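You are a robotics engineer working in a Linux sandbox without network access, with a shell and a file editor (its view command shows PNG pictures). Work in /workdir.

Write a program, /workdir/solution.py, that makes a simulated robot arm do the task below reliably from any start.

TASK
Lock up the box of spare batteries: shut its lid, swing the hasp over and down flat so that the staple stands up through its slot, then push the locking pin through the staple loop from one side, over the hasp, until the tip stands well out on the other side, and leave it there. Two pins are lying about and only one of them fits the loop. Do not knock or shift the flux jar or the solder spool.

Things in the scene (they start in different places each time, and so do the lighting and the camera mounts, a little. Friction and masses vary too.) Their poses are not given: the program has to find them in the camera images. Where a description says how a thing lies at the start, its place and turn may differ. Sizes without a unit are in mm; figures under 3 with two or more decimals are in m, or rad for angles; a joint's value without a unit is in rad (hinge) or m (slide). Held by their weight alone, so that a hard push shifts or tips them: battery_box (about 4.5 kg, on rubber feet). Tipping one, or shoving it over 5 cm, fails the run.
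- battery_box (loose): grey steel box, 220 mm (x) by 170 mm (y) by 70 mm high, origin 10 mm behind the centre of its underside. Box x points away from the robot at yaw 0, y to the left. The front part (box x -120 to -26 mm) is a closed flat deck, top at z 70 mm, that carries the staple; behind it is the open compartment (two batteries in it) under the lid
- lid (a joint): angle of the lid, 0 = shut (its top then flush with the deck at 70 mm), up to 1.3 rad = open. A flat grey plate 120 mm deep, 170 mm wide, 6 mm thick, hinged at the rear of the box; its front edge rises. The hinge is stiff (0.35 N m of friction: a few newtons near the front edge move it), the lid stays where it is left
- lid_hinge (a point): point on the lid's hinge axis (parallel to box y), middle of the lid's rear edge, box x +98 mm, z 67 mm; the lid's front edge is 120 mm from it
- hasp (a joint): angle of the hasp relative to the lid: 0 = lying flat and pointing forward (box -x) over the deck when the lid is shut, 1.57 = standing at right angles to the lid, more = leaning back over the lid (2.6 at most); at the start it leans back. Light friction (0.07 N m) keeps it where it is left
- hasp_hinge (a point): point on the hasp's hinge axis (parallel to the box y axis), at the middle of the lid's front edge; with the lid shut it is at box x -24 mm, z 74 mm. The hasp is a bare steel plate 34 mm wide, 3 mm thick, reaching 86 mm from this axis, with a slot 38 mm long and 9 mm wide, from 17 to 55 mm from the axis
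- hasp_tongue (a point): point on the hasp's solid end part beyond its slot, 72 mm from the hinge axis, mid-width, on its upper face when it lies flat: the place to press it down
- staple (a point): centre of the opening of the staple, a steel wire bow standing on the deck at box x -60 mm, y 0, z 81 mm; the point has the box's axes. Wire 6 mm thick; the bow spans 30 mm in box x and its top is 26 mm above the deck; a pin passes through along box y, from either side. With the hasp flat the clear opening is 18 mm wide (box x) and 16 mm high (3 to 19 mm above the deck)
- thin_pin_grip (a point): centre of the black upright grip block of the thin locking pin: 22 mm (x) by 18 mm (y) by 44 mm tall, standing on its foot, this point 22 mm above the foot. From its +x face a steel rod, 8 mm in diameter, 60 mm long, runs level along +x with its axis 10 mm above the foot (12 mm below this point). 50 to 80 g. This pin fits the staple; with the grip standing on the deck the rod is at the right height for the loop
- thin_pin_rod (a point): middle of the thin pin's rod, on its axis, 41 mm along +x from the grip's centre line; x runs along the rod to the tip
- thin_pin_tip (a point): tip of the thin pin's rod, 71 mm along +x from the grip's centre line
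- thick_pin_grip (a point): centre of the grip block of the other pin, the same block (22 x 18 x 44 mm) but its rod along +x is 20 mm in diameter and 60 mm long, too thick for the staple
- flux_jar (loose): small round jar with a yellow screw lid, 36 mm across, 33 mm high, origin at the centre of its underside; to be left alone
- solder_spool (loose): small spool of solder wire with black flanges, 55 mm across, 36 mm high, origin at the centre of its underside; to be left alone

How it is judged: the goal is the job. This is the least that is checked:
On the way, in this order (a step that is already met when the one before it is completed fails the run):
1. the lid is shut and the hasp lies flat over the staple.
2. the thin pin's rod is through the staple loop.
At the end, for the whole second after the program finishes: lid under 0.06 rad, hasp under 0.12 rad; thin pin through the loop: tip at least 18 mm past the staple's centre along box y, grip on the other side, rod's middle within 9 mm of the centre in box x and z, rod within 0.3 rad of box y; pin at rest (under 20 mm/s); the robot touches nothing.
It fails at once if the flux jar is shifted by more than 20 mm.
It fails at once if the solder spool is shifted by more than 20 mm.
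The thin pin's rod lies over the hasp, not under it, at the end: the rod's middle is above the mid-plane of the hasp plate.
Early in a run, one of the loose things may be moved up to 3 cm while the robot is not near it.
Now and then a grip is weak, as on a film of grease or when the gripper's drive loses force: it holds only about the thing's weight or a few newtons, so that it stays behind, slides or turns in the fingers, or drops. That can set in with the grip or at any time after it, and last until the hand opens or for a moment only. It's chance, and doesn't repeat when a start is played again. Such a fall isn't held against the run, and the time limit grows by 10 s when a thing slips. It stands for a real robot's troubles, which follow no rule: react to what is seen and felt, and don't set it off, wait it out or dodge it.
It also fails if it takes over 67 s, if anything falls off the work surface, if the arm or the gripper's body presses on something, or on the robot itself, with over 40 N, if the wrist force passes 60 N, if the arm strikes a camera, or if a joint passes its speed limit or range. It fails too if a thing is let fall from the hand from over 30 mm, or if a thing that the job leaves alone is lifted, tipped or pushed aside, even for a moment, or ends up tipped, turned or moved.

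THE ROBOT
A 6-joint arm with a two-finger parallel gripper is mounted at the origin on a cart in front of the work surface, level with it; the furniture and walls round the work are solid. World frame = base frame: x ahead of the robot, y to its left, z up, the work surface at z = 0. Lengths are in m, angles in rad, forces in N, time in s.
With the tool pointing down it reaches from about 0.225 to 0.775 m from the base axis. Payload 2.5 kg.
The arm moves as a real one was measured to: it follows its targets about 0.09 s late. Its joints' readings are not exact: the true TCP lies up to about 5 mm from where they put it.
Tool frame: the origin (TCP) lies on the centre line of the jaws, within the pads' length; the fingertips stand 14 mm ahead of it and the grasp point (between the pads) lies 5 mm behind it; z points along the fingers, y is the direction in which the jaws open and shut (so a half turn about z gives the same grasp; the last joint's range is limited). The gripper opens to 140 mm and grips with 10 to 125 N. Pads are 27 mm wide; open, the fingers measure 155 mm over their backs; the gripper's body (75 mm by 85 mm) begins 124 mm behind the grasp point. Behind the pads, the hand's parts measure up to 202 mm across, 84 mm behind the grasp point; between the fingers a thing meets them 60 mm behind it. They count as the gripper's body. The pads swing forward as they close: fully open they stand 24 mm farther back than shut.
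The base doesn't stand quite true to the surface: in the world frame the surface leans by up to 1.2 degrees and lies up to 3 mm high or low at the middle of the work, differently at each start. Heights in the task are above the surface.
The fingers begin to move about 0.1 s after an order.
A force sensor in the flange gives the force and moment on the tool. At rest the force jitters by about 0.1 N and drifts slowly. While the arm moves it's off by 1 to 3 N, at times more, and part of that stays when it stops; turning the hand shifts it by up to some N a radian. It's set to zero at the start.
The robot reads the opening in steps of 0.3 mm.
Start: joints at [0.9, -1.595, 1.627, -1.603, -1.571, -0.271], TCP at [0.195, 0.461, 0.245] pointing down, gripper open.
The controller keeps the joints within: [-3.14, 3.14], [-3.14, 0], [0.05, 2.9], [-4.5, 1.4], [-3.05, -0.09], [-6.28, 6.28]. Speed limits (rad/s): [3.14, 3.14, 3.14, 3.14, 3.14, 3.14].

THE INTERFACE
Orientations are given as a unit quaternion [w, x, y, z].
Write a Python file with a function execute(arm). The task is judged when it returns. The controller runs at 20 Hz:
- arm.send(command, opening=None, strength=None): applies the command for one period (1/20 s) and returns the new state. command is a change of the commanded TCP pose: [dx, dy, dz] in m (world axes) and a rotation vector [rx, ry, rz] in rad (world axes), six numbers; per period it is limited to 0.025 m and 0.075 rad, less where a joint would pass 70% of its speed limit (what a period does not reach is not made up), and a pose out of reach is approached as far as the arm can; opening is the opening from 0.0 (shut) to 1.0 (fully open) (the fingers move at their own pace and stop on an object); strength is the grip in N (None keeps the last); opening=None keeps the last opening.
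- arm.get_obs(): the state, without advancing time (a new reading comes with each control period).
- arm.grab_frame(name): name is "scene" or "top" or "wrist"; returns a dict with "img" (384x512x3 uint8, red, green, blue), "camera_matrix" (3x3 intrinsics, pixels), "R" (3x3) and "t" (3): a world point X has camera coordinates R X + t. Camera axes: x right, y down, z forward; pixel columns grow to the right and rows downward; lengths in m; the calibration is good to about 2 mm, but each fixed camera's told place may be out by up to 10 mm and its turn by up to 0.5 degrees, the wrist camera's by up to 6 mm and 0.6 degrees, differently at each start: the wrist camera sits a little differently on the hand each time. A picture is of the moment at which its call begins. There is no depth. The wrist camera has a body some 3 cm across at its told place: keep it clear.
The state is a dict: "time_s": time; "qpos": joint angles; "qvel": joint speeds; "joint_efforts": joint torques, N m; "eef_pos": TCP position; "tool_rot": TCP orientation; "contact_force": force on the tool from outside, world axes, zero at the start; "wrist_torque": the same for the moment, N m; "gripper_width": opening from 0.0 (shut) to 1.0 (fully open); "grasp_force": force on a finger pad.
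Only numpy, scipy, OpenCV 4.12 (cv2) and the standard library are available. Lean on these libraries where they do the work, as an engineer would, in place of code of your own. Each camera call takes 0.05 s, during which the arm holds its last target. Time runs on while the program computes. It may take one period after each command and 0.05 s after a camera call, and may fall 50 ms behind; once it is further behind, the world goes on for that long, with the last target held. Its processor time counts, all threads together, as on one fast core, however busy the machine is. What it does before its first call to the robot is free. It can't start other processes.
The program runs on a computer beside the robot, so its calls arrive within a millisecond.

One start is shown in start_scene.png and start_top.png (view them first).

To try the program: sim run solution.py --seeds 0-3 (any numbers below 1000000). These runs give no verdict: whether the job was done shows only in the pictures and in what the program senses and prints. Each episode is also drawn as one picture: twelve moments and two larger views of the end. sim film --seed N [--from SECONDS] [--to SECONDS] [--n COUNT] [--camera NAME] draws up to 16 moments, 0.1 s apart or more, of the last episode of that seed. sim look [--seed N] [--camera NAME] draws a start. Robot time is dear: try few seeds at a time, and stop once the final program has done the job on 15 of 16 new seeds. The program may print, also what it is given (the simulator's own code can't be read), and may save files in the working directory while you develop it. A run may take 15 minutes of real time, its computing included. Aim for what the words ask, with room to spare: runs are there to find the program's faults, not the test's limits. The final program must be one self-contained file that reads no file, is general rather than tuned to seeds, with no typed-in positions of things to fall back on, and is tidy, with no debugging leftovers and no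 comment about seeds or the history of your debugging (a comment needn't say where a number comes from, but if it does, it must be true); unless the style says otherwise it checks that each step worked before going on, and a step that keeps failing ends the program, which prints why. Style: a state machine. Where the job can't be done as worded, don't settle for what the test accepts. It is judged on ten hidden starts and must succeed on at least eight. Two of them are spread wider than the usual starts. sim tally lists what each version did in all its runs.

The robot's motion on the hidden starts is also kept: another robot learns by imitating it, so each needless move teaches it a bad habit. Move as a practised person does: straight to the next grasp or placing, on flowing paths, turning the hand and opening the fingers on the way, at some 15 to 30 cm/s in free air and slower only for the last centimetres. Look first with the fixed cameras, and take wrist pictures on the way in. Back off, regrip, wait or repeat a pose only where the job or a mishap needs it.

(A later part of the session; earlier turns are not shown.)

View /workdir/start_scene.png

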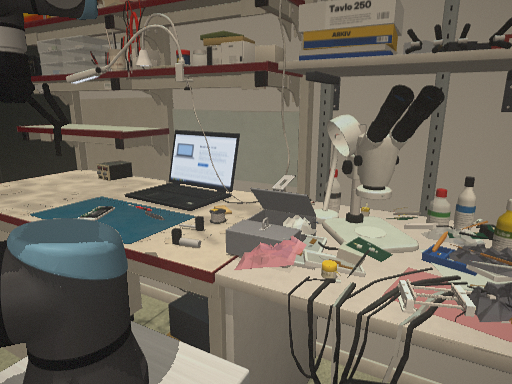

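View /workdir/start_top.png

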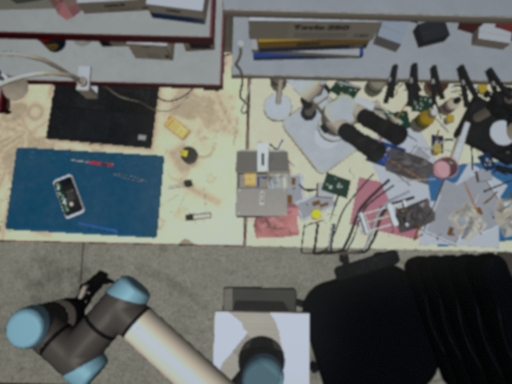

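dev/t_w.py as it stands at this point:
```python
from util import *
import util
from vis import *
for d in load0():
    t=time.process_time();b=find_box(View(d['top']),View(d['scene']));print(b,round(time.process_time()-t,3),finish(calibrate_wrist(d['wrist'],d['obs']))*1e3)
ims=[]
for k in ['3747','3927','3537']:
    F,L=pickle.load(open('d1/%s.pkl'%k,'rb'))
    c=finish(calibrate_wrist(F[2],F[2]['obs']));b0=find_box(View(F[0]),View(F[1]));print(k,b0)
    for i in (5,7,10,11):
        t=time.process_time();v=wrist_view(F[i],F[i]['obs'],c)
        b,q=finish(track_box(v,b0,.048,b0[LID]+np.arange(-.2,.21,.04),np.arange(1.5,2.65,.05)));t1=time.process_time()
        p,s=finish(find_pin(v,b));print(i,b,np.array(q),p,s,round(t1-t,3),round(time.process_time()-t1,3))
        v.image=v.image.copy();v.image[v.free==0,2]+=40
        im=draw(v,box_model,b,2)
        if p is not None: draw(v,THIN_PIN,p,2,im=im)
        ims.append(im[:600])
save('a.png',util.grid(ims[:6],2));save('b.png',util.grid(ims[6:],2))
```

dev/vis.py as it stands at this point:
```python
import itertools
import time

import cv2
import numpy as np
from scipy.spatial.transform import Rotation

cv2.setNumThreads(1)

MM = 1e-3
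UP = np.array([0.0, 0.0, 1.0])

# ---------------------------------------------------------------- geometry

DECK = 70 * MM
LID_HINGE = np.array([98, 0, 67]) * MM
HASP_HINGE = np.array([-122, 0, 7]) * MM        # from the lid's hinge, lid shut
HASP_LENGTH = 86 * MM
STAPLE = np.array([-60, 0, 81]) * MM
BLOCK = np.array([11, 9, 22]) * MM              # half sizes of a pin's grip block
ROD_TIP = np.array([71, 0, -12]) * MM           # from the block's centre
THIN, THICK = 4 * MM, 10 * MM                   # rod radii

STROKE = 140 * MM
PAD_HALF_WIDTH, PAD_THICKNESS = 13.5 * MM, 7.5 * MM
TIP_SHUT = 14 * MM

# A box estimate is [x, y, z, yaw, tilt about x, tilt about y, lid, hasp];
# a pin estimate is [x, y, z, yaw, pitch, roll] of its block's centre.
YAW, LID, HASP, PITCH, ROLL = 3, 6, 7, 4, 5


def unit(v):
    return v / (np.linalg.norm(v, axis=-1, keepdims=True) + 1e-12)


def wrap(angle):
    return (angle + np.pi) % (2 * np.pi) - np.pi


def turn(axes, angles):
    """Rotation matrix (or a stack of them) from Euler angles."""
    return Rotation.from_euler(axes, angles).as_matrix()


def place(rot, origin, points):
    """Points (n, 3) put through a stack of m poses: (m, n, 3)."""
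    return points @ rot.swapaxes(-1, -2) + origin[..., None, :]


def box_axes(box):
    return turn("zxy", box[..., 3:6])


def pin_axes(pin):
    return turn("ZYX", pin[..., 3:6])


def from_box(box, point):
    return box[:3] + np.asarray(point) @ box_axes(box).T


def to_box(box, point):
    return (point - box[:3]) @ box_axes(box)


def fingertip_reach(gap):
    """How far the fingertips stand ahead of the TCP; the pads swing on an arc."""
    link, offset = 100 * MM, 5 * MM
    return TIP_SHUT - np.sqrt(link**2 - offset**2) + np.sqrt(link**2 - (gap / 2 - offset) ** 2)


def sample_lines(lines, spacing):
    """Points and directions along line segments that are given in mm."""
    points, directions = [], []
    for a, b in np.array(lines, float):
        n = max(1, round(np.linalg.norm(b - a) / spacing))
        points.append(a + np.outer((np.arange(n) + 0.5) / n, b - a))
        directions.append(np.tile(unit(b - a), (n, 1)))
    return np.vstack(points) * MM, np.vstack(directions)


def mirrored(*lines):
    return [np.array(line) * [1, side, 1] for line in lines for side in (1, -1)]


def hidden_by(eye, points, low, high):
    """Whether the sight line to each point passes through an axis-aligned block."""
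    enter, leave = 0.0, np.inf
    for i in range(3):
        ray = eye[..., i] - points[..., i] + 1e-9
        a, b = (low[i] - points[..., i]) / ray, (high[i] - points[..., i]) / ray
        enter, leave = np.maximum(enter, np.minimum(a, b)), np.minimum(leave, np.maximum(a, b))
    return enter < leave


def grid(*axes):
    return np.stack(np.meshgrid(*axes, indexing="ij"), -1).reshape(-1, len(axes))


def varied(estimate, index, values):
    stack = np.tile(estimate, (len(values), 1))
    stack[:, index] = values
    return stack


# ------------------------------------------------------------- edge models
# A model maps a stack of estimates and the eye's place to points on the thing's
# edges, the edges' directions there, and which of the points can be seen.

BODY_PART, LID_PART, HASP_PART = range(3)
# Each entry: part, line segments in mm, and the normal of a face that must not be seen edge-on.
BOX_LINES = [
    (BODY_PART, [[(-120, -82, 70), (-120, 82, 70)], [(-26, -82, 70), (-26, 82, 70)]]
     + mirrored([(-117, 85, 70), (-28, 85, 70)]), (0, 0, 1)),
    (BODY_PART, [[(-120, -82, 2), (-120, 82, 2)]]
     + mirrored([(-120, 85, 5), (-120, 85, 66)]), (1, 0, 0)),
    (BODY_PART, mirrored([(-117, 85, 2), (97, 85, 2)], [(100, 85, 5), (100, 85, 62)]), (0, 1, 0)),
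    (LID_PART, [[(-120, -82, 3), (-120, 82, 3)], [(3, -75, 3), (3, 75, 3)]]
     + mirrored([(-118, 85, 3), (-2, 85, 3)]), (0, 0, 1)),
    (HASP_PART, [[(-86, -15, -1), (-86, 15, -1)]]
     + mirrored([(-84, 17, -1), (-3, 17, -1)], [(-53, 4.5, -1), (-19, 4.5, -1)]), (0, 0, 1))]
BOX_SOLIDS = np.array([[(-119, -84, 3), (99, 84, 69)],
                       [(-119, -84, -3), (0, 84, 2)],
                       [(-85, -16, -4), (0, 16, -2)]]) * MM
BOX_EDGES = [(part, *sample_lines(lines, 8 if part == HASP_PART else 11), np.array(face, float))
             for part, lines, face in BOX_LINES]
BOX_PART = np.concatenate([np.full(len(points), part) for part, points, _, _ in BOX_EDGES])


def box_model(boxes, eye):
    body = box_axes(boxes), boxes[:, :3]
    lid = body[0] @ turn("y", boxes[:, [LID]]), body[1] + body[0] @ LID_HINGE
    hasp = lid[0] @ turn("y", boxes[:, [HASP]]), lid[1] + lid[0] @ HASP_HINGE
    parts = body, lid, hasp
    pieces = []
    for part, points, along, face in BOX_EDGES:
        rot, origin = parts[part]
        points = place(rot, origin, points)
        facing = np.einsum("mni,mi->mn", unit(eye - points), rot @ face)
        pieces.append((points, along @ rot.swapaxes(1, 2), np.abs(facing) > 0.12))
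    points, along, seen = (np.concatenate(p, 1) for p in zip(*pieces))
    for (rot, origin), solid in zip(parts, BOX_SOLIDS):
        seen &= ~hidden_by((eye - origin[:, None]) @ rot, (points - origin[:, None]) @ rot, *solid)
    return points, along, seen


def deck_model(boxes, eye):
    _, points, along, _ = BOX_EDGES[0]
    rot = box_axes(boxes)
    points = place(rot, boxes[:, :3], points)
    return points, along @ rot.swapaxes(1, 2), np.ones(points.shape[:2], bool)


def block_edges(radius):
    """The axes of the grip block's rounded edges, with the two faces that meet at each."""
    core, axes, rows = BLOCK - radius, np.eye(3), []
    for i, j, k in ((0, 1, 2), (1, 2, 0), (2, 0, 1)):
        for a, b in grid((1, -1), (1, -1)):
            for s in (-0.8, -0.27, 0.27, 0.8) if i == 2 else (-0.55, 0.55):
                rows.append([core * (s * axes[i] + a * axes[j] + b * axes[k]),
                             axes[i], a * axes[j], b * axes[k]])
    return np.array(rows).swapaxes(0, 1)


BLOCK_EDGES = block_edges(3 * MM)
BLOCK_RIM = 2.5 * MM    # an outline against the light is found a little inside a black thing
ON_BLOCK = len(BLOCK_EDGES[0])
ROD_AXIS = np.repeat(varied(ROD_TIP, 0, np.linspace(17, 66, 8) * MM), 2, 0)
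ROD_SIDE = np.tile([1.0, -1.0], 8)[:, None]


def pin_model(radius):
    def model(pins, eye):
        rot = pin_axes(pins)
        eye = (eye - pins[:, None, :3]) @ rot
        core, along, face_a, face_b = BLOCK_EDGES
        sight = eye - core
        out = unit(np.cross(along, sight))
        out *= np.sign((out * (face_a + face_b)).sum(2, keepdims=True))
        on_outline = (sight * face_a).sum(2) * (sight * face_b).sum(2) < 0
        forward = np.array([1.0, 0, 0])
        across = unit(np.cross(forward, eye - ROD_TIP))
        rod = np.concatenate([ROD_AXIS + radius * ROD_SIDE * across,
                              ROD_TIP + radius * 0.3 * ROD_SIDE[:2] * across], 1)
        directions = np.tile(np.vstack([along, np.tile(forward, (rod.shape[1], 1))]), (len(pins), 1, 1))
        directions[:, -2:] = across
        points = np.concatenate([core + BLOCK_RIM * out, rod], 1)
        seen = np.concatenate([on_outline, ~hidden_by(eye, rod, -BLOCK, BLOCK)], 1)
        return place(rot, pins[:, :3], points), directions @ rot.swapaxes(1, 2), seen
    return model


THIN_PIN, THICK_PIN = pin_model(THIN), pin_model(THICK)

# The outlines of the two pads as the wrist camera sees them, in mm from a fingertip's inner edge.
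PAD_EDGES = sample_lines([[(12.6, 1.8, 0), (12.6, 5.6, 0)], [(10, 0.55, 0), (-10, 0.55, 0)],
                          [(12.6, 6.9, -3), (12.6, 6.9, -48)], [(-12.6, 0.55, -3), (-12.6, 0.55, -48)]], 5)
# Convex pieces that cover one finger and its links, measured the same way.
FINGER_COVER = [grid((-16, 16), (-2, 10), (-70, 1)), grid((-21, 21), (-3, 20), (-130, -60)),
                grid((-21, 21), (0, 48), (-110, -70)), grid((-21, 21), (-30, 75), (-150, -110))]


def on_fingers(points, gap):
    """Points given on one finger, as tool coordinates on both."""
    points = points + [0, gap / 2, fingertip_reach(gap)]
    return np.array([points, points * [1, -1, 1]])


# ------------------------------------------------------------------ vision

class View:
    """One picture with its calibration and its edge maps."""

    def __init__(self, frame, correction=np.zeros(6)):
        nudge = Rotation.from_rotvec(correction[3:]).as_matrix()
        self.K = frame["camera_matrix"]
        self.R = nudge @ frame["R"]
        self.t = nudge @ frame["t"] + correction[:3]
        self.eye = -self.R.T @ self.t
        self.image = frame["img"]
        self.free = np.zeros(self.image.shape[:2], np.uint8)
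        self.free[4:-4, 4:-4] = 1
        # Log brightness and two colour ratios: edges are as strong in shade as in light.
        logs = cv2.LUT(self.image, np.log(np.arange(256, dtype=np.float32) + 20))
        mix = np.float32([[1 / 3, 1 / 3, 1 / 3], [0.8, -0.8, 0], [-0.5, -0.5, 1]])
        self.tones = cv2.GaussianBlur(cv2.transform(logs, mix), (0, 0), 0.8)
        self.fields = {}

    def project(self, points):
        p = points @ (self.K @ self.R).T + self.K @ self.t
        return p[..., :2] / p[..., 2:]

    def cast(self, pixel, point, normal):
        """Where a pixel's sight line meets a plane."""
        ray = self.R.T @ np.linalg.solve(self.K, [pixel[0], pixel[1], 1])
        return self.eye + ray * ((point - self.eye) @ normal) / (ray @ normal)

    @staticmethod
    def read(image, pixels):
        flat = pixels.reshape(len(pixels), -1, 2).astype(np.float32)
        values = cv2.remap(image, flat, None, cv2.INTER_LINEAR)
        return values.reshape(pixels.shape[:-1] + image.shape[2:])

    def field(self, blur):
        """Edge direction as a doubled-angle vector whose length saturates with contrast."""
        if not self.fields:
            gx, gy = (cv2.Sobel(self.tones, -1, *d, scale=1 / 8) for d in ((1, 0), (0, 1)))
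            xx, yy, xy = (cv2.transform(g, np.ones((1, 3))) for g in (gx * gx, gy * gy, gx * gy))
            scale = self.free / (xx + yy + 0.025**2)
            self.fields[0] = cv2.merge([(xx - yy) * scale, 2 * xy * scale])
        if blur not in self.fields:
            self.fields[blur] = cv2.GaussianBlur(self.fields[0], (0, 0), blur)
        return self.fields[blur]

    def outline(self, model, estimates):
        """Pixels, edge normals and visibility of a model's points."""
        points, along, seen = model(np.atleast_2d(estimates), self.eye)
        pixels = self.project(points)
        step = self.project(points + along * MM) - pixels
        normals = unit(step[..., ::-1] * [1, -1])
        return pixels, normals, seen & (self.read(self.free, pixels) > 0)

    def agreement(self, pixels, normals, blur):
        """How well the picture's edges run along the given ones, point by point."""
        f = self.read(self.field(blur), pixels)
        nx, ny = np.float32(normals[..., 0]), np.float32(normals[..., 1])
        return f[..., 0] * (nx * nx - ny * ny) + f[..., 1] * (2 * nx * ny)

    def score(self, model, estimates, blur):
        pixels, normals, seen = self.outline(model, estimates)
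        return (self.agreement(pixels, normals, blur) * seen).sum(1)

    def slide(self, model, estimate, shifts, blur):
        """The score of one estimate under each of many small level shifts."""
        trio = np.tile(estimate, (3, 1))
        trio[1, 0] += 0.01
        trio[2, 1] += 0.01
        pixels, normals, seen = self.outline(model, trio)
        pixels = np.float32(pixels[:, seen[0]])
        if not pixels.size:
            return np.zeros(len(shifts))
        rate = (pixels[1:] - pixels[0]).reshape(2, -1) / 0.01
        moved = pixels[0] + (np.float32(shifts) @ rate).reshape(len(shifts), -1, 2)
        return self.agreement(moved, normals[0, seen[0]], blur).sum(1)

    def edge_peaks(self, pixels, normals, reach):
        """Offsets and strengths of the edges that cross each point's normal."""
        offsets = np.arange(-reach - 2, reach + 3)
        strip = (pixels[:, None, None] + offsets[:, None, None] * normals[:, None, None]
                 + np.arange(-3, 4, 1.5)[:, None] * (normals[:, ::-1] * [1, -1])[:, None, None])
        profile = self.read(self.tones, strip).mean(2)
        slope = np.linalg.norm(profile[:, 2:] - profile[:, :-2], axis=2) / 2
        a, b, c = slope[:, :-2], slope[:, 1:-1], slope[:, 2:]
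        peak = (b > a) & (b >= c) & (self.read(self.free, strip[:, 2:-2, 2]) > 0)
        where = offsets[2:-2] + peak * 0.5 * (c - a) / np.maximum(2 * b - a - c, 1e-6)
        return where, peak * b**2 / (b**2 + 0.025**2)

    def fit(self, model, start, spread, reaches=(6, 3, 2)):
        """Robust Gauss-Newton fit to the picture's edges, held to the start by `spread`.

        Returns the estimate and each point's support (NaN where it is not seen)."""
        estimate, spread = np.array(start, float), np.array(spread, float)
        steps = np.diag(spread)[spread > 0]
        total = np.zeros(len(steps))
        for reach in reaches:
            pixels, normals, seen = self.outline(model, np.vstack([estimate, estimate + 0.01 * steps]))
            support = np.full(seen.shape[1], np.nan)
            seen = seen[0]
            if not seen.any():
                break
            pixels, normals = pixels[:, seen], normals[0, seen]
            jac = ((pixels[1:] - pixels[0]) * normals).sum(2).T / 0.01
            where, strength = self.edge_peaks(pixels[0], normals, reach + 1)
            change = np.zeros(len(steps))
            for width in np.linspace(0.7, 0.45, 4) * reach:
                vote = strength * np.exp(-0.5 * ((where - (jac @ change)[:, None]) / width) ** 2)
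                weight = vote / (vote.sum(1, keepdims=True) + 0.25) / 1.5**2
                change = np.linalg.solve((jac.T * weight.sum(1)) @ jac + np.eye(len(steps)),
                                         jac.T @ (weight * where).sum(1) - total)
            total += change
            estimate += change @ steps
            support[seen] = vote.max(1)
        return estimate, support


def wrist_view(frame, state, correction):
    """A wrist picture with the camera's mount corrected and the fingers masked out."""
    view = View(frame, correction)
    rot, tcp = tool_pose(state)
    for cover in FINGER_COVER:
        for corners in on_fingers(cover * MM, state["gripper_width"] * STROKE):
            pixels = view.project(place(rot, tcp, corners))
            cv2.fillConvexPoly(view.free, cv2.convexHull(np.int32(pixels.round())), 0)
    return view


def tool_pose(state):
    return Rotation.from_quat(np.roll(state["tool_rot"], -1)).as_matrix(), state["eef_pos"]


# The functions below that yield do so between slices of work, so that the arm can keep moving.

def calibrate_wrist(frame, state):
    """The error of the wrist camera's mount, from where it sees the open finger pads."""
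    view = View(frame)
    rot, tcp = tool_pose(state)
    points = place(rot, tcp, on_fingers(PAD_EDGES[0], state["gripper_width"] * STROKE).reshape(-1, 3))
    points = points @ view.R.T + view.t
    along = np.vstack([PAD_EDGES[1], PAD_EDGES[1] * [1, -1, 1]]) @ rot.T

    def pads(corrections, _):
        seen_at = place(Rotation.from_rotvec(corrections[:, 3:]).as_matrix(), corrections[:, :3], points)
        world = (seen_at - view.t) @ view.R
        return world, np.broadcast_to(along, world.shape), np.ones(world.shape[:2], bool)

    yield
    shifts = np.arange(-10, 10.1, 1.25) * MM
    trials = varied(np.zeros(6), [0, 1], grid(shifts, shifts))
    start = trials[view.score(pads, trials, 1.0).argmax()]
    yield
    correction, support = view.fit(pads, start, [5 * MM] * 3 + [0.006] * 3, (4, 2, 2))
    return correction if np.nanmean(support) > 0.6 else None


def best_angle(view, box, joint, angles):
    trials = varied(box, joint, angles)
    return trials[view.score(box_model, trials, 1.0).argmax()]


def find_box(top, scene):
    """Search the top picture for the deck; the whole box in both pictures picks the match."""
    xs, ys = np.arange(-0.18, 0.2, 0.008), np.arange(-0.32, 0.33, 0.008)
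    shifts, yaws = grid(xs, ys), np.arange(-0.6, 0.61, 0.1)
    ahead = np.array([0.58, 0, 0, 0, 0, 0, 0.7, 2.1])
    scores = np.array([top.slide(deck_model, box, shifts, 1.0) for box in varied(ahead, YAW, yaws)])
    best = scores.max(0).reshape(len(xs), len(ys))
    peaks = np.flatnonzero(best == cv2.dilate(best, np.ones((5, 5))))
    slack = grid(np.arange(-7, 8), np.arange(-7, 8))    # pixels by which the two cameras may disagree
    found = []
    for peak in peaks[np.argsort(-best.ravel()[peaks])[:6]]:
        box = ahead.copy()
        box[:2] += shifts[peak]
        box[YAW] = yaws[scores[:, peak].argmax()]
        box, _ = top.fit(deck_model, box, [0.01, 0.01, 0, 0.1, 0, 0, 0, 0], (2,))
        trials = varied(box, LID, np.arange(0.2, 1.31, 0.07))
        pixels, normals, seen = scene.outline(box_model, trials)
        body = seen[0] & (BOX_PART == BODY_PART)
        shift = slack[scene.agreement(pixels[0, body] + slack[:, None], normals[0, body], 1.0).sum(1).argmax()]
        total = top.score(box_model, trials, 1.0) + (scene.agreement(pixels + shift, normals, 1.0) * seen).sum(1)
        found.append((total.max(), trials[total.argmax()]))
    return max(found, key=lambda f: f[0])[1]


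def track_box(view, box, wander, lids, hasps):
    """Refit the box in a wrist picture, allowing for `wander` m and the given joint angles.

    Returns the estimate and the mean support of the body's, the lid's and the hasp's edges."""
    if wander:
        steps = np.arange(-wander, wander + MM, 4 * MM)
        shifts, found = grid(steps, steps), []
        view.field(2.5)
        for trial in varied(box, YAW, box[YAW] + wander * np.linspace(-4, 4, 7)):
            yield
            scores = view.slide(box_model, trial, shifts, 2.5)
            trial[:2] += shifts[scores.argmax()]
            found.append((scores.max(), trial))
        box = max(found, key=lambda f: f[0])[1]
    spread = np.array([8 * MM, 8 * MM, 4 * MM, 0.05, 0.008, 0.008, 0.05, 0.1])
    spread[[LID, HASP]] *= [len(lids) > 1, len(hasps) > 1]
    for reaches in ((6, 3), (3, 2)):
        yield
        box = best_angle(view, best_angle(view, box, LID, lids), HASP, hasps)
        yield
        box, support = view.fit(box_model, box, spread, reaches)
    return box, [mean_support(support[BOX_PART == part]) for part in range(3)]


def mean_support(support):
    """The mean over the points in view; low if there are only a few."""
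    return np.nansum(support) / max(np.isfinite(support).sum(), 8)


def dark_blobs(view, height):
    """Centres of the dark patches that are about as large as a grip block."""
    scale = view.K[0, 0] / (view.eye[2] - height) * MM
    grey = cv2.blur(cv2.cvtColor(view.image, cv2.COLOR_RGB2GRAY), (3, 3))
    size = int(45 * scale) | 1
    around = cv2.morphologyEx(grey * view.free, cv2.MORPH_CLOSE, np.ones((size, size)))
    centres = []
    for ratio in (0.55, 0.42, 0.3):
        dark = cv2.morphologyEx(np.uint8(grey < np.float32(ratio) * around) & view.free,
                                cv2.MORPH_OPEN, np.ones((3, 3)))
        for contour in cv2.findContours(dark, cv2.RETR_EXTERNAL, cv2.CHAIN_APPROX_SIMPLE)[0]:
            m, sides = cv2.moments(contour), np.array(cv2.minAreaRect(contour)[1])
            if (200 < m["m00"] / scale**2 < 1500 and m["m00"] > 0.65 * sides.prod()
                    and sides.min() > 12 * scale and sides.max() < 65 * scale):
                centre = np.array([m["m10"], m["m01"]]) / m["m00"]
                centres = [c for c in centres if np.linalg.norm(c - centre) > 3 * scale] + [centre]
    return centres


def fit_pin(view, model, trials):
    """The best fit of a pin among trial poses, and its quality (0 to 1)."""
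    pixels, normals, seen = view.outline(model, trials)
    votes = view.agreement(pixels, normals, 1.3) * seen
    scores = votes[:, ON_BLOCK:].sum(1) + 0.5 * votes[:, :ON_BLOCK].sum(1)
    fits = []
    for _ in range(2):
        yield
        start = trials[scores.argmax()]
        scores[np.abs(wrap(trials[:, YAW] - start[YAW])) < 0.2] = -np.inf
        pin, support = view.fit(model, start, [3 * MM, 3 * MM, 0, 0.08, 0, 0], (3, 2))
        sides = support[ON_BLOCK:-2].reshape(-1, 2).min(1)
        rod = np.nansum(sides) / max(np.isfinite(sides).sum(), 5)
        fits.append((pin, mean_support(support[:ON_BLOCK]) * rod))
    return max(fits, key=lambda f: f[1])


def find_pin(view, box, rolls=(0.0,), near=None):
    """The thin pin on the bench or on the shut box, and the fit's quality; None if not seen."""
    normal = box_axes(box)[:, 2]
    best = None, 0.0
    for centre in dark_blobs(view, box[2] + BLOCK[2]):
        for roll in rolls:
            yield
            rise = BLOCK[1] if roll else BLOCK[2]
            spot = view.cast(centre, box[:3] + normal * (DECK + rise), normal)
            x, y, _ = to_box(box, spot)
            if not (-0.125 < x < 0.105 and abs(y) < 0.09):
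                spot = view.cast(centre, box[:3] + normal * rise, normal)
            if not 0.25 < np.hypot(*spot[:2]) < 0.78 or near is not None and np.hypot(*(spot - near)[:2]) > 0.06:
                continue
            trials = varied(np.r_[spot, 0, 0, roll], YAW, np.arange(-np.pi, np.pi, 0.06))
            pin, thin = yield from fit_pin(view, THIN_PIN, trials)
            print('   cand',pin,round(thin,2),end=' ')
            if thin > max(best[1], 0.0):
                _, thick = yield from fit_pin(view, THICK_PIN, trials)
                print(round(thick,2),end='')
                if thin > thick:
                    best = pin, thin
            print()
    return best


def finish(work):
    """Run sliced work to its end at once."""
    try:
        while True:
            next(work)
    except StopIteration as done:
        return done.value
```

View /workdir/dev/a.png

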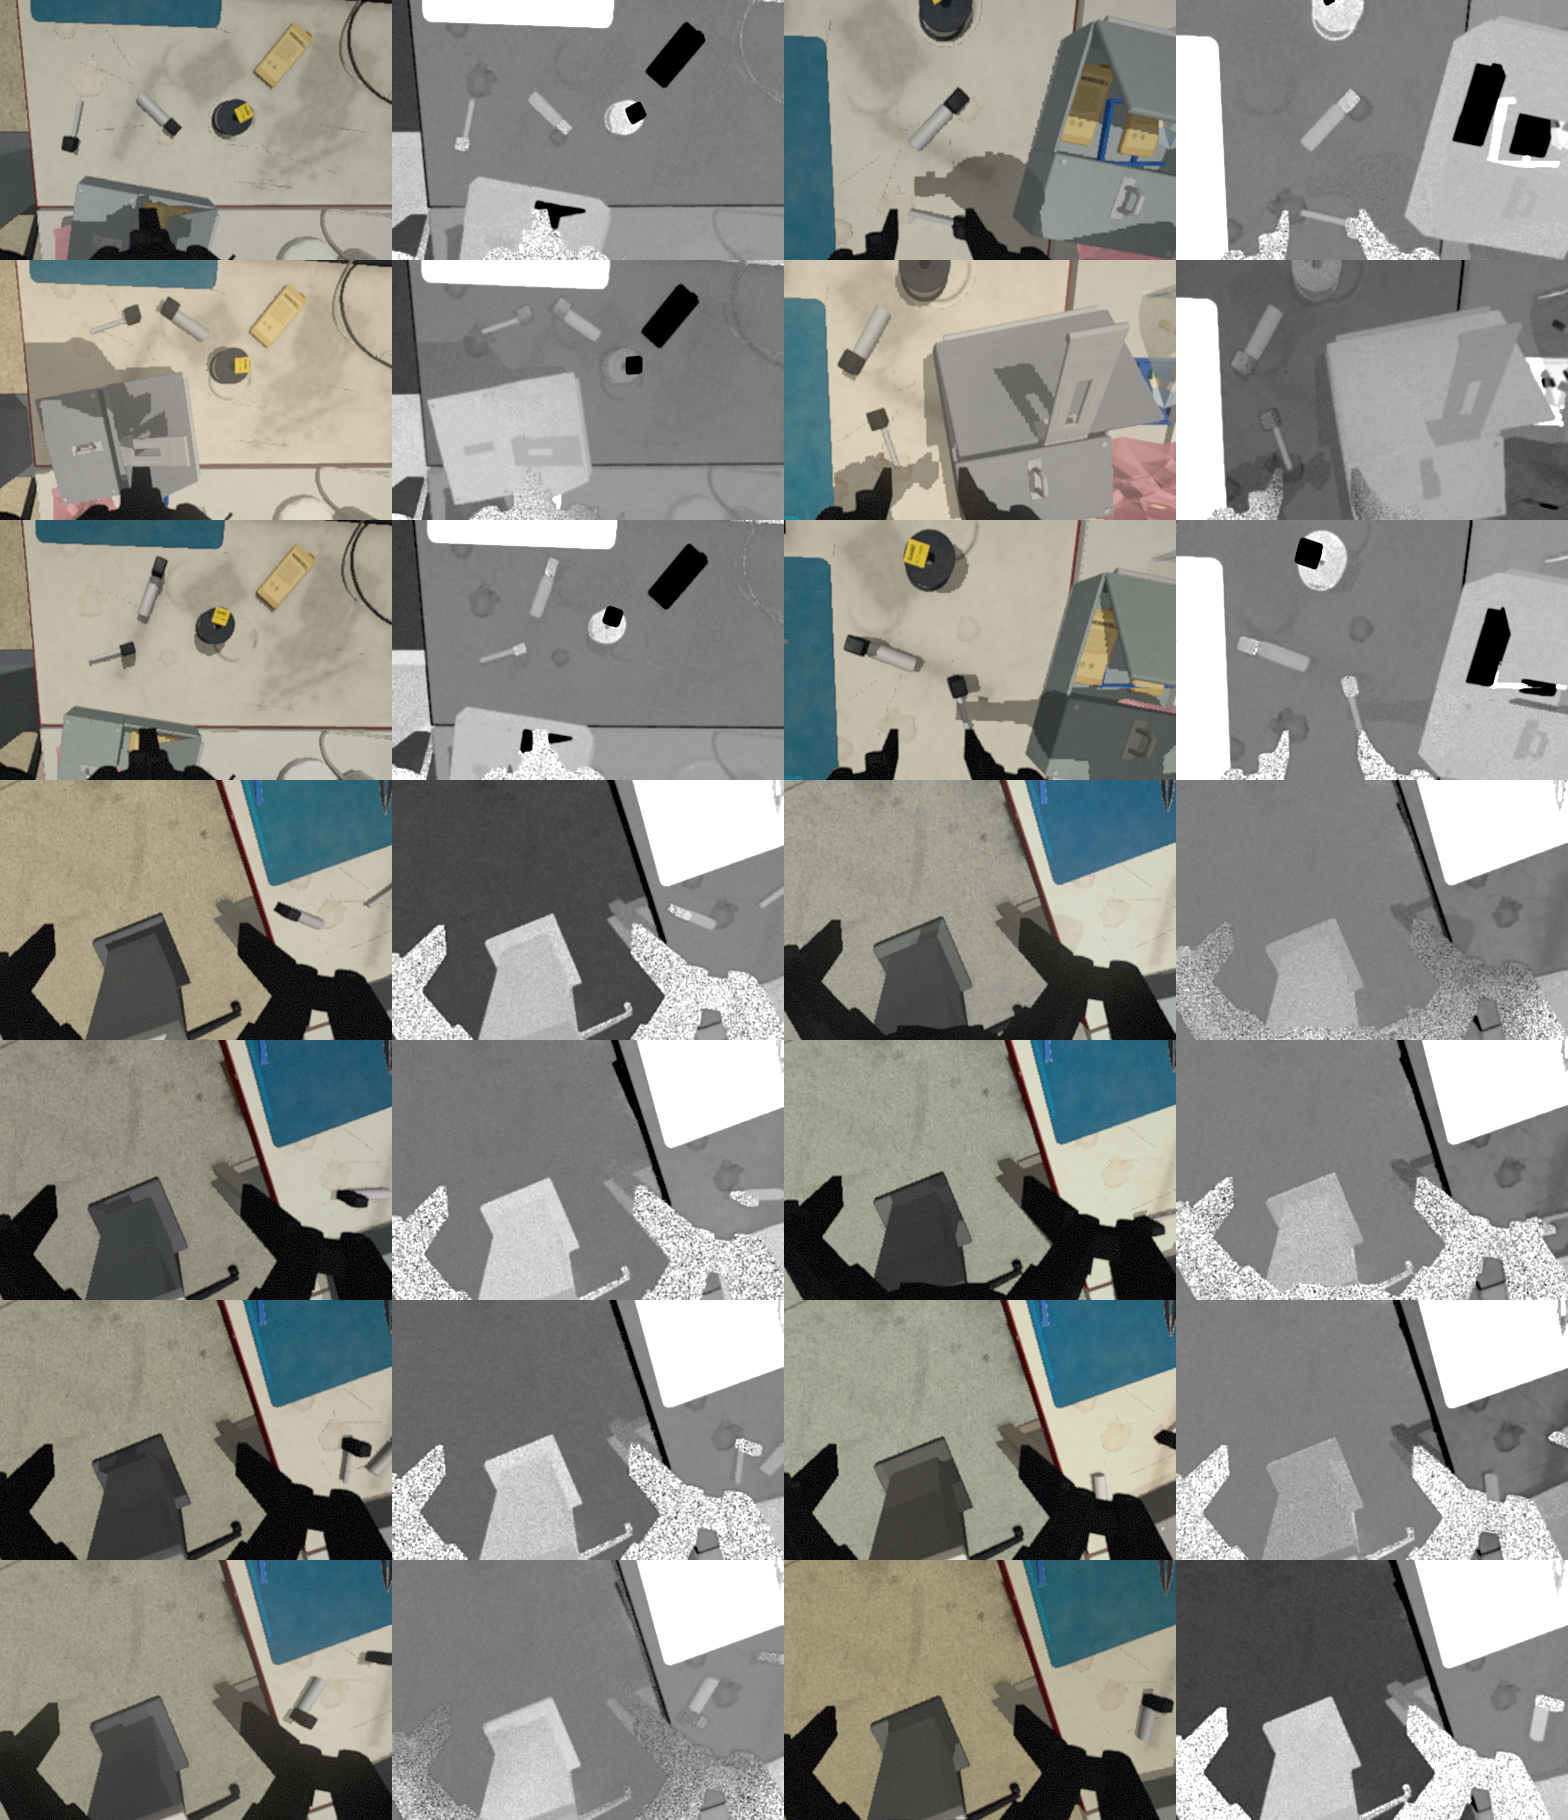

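```bash
cd /workdir/dev; export OPENBLAS_NUM_THREADS=1; python3 - <<'E'
s=open('vis.py').read()
a=s.index("        # Log brightness and two");b=s.index("    def project(")
s=s[:a]+'''        # Log brightness makes edges as strong in shade as in light. The blue-to-yellow ratio
        # tells steel from paint and bench whatever the shadows; in black parts it is only noise.
        logs = cv2.LUT(self.image, np.log(np.arange(256, dtype=np.float32) + 20))
        mix = np.float32([[1 / 3, 1 / 3, 1 / 3], [-0.5, -0.5, 1]])
        self.light, self.tint = cv2.split(cv2.GaussianBlur(cv2.transform(logs, mix), (0, 0), 0.8))
        self.tint *= np.clip(2 * self.light - 7.8, 0, 1)
        self.weigh(0.6, 2.5)

    def weigh(self, light, tint):
        """Set how much brightness and colour count towards an edge."""
        self.tones = cv2.merge([self.light * light, self.tint * tint])
        self.fields = {}

'''+s[b:]
s=s.replace("np.ones((1, 3))","np.ones((1, 2))")
s=s.replace("    view = View(frame)\n    rot","    view = View(frame)\n    view.weigh(1.0, 0.0)\n    rot")
s=s.replace("    best = None, 0.0\n","    best = None, 0.0\n    view.weigh(0.1, 3.5)\n")
s=s.replace("grid((-21, 21), (0, 48), (-110, -70)), grid((-21, 21), (-30, 75), (-150, -110))]","grid((-16, 16), (0, 48), (-110, -72)), grid((-16, 16), (-20, 52), (-165, -110))]")
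s=s.replace("grid((-21, 21), (-3, 20), (-130, -60))","grid((-19, 19), (-3, 20), (-130, -58))")
open('vis.py','w').write(s)
E
python3 t_w.py
```

View /workdir/dev/b.png

```text
[ 0.5647  0.0204  0.     -0.1994  0.      0.      0.76    2.1   ] 0.11 [ 1.5489  3.355  -1.8579 -0.3468 -2.1321 -4.5107]
[0.5274 0.1411 0.     0.1842 0.     0.     0.62   2.1   ] 0.102 [-4.2711  2.3163 -0.9939  0.2163 -1.2824 -3.7618]
[ 0.5361 -0.0221  0.     -0.1721  0.      0.      0.69    2.1   ] 0.102 [ 0.4892  3.7758  0.4795 -0.1096  0.9209  1.8657]
[0.5583 0.0328 0.     0.0324 0.     0.     0.48   2.1   ] 0.098 [-0.2465  0.1958 -3.5613 -0.4034 -0.8519 -2.5607]
[ 0.5191  0.0558  0.     -0.1823  0.      0.      0.69    2.1   ] 0.101 [-0.108  -2.4668  3.2409  0.2344 -1.0427 -4.2327]
[ 0.5277  0.0724  0.     -0.0602  0.      0.      0.83    2.1   ] 0.099 [ 1.458   1.1705 -4.9973 -0.4795 -0.7471 -2.4197]
[ 0.5255  0.0015  0.     -0.0831  0.      0.      0.48    2.1   ] 0.098 [ 0.8796 -4.7953 -0.0318 -0.073   0.37    0.796 ]
[ 0.564   0.0445  0.     -0.096   0.      0.      0.55    2.1   ] 0.095 [-1.5005  0.4272 -2.4992 -0.6644 -0.7303 -3.2141]
[0.5877 0.0772 0.     0.0867 0.     0.     0.76   2.1   ] 0.1 [-2.4294  1.6144 -1.9929 -0.047   1.1677  2.3532]
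[0.6282 0.0531 0.     0.1015 0.     0.     0.69   2.1   ] 0.102 [ 2.1067 -0.2259 -1.7709  0.3472  0.1873 -0.5608]
[ 0.5193  0.0122  0.     -0.1445  0.      0.      0.62    2.1   ] 0.101 [-4.0638  2.4958  2.2561  0.1807 -1.4133 -3.2941]
[ 0.5861  0.0373  0.     -0.1785  0.      0.      0.48    2.1   ] 0.098 [ 1.7273  3.8969  1.6017 -0.1404  1.258   1.1417]
3747 [ 0.5647  0.0204  0.     -0.1991  0.      0.      0.76    2.1   ]
   cand [0.442  0.1799 0.0215 1.3314 0.     0.    ] 0.71 0.01
   cand [0.6102 0.2048 0.0213 2.1663 0.     0.    ] 0.0 
5 [ 0.5637  0.0158 -0.0005 -0.1849 -0.0006  0.0007  0.7593  1.5   ] [0.9274 0.816  0.    ] [0.442  0.1799 0.0215 1.3314 0.     0.    ] 0.7139085648954421 0.037 0.03
   cand [0.3607 0.0106 0.0226 1.3955 0.     0.    ] 0.12 0.07
   cand [0.4409 0.1813 0.0219 1.3244 0.     0.    ] 0.75 0.01
   cand [0.6062 0.2071 0.0221 2.4925 0.     0.    ] 0.03 
7 [ 0.5612  0.0177  0.001  -0.1933 -0.0051 -0.0018  0.7527  1.5   ] [0.8494 0.8022 0.    ] [0.4409 0.1813 0.0219 1.3244 0.     0.    ] 0.7520522830109735 0.039 0.04
   cand [0.4497 0.1955 0.0219 1.3255 0.     0.    ] 0.66 0.01
   cand [0.6065 0.2079 0.0224 2.4887 0.     0.    ] 0.02 
10 [ 0.5613  0.0187  0.0001 -0.1931  0.0013 -0.0034  0.7462  2.5593] [0.6969 0.7191 0.2218] [0.4497 0.1955 0.0219 1.3255 0.     0.    ] 0.6594070457637625 0.04 0.026
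   cand [0.6069 0.2084 0.0245 2.4843 0.     0.    ] 0.02 0.76
11 [ 0.5621  0.0194  0.0012 -0.1883  0.0047 -0.0081  0.7499  1.5   ] [0.7765 0.5797 0.    ] None 0.0 0.044 0.021
3927 [0.5274 0.1411 0.     0.185  0.     0.     0.62   2.1   ]
   cand [ 0.5499  0.3135  0.0218 -2.8363  0.      0.    ] 0.43 0.04
   cand [ 0.6066  0.3216  0.0221 -0.6571  0.      0.    ] 0.01 
5 [ 0.539   0.1257  0.0005  0.1837 -0.0043 -0.007   0.5688  1.9545] [0.7892 0.5717 0.3874] [ 0.5499  0.3135  0.0218 -2.8363  0.      0.    ] 0.42755845472684895 0.044 0.027
   cand [ 0.5494  0.3122  0.0252 -2.8515  0.      0.    ] 0.35 0.01
   cand [ 0.6061  0.3214  0.0255 -0.7239  0.      0.    ] 0.01 
   cand [0.3607 0.0077 0.0207 1.3649 0.     0.    ] 0.12 
7 [ 0.5381  0.1278  0.001   0.1812  0.0115 -0.005   0.5897  2.0878] [0.8931 0.4196 0.4743] [ 0.5494  0.3122  0.0252 -2.8515  0.      0.    ] 0.3486918637151719 0.044 0.033
   cand [ 0.5388  0.2952  0.0219 -2.8529  0.      0.    ] 0.38 0.02
   cand [ 0.6054  0.3233  0.0224 -0.7827  0.      0.    ] 0.01 
10 [ 0.536   0.1274 -0.0008  0.178   0.0043 -0.0053  0.6169  1.9513] [0.7677 0.7702 0.536 ] [ 0.5388  0.2952  0.0219 -2.8529  0.      0.    ] 0.3780077717228255 0.043 0.027
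   cand [ 0.5414  0.2944  0.0335 -2.8503  0.      0.    ] 0.4 0.06
   cand [ 0.605   0.3212  0.0339 -0.7795  0.      0.    ] 0.02 
11 [0.5386 0.1322 0.0066 0.1762 0.0304 0.0073 0.5585 2.0813] [0.6455 0.6653 0.5813] [ 0.5414  0.2944  0.0335 -2.8503  0.      0.    ] 0.40328311291287267 0.044 0.026
3537 [ 0.5362 -0.0222  0.     -0.1726  0.      0.      0.69    2.1   ]
   cand [ 0.5357  0.2029  0.0206 -2.8787  0.      0.    ] 0.69 0.01
   cand [ 0.5847  0.3233  0.0206 -2.0318  0.      0.    ] 0.01 
5 [ 0.5487 -0.0108 -0.0013 -0.0465 -0.0006 -0.0007  0.6418  1.5   ] [0.8107 0.4842 0.    ] [ 0.5357  0.2029  0.0206 -2.8787  0.      0.    ] 0.6926262244366214 0.033 0.029
   cand [ 0.5337  0.2042  0.0175 -2.8849  0.      0.    ] 0.66 0.01
   cand [0.3649 0.012  0.0188 1.4066 0.     0.    ] 0.15 
   cand [ 0.5838  0.3267  0.0164 -1.7065  0.      0.    ] 0.02 
   cand [ 0.5335  0.2045  0.0174 -2.8741  0.      0.    ] 0.64 
7 [ 0.5403  0.0008 -0.0027 -0.1639 -0.0093 -0.0024  0.6899  1.5   ] [0.8458 0.6524 0.    ] [ 0.5337  0.2042  0.0175 -2.8849  0.      0.    ] 0.6617696920574316 0.036 0.039
   cand [ 0.5317  0.2035  0.0185 -2.8869  0.      0.    ] 0.78 0.01
   cand [ 0.581   0.3253  0.019  -2.0161  0.      0.    ] 0.01 
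   cand [ 0.5319  0.2039  0.0185 -2.8784  0.      0.    ] 0.83 0.01
10 [ 0.5375 -0.0008 -0.0032 -0.1614 -0.001  -0.0124  0.6706  2.6444] [0.6411 0.5341 0.4698] [ 0.5319  0.2039  0.0185 -2.8784  0.      0.    ] 0.8280280796637384 0.04 0.04
   cand [0.5211 0.0808 0.0196 2.7394 0.     0.    ] 0.01 0.01
   cand [ 0.5317  0.2035  0.0181 -2.8844  0.      0.    ] 0.74 0.02
   cand [ 0.5805  0.3259  0.0167 -2.0182  0.      0.    ] 0.02 
   cand [ 0.5318  0.2038  0.018  -2.8745  0.      0.    ] 0.8 0.02
11 [ 0.5385 -0.0007 -0.0012 -0.1626 -0.0133 -0.006   0.6678  1.5   ] [0.7289 0.583  0.    ] [ 0.5318  0.2038  0.018  -2.8745  0.      0.    ] 0.7962472848060519 0.04 0.05
```

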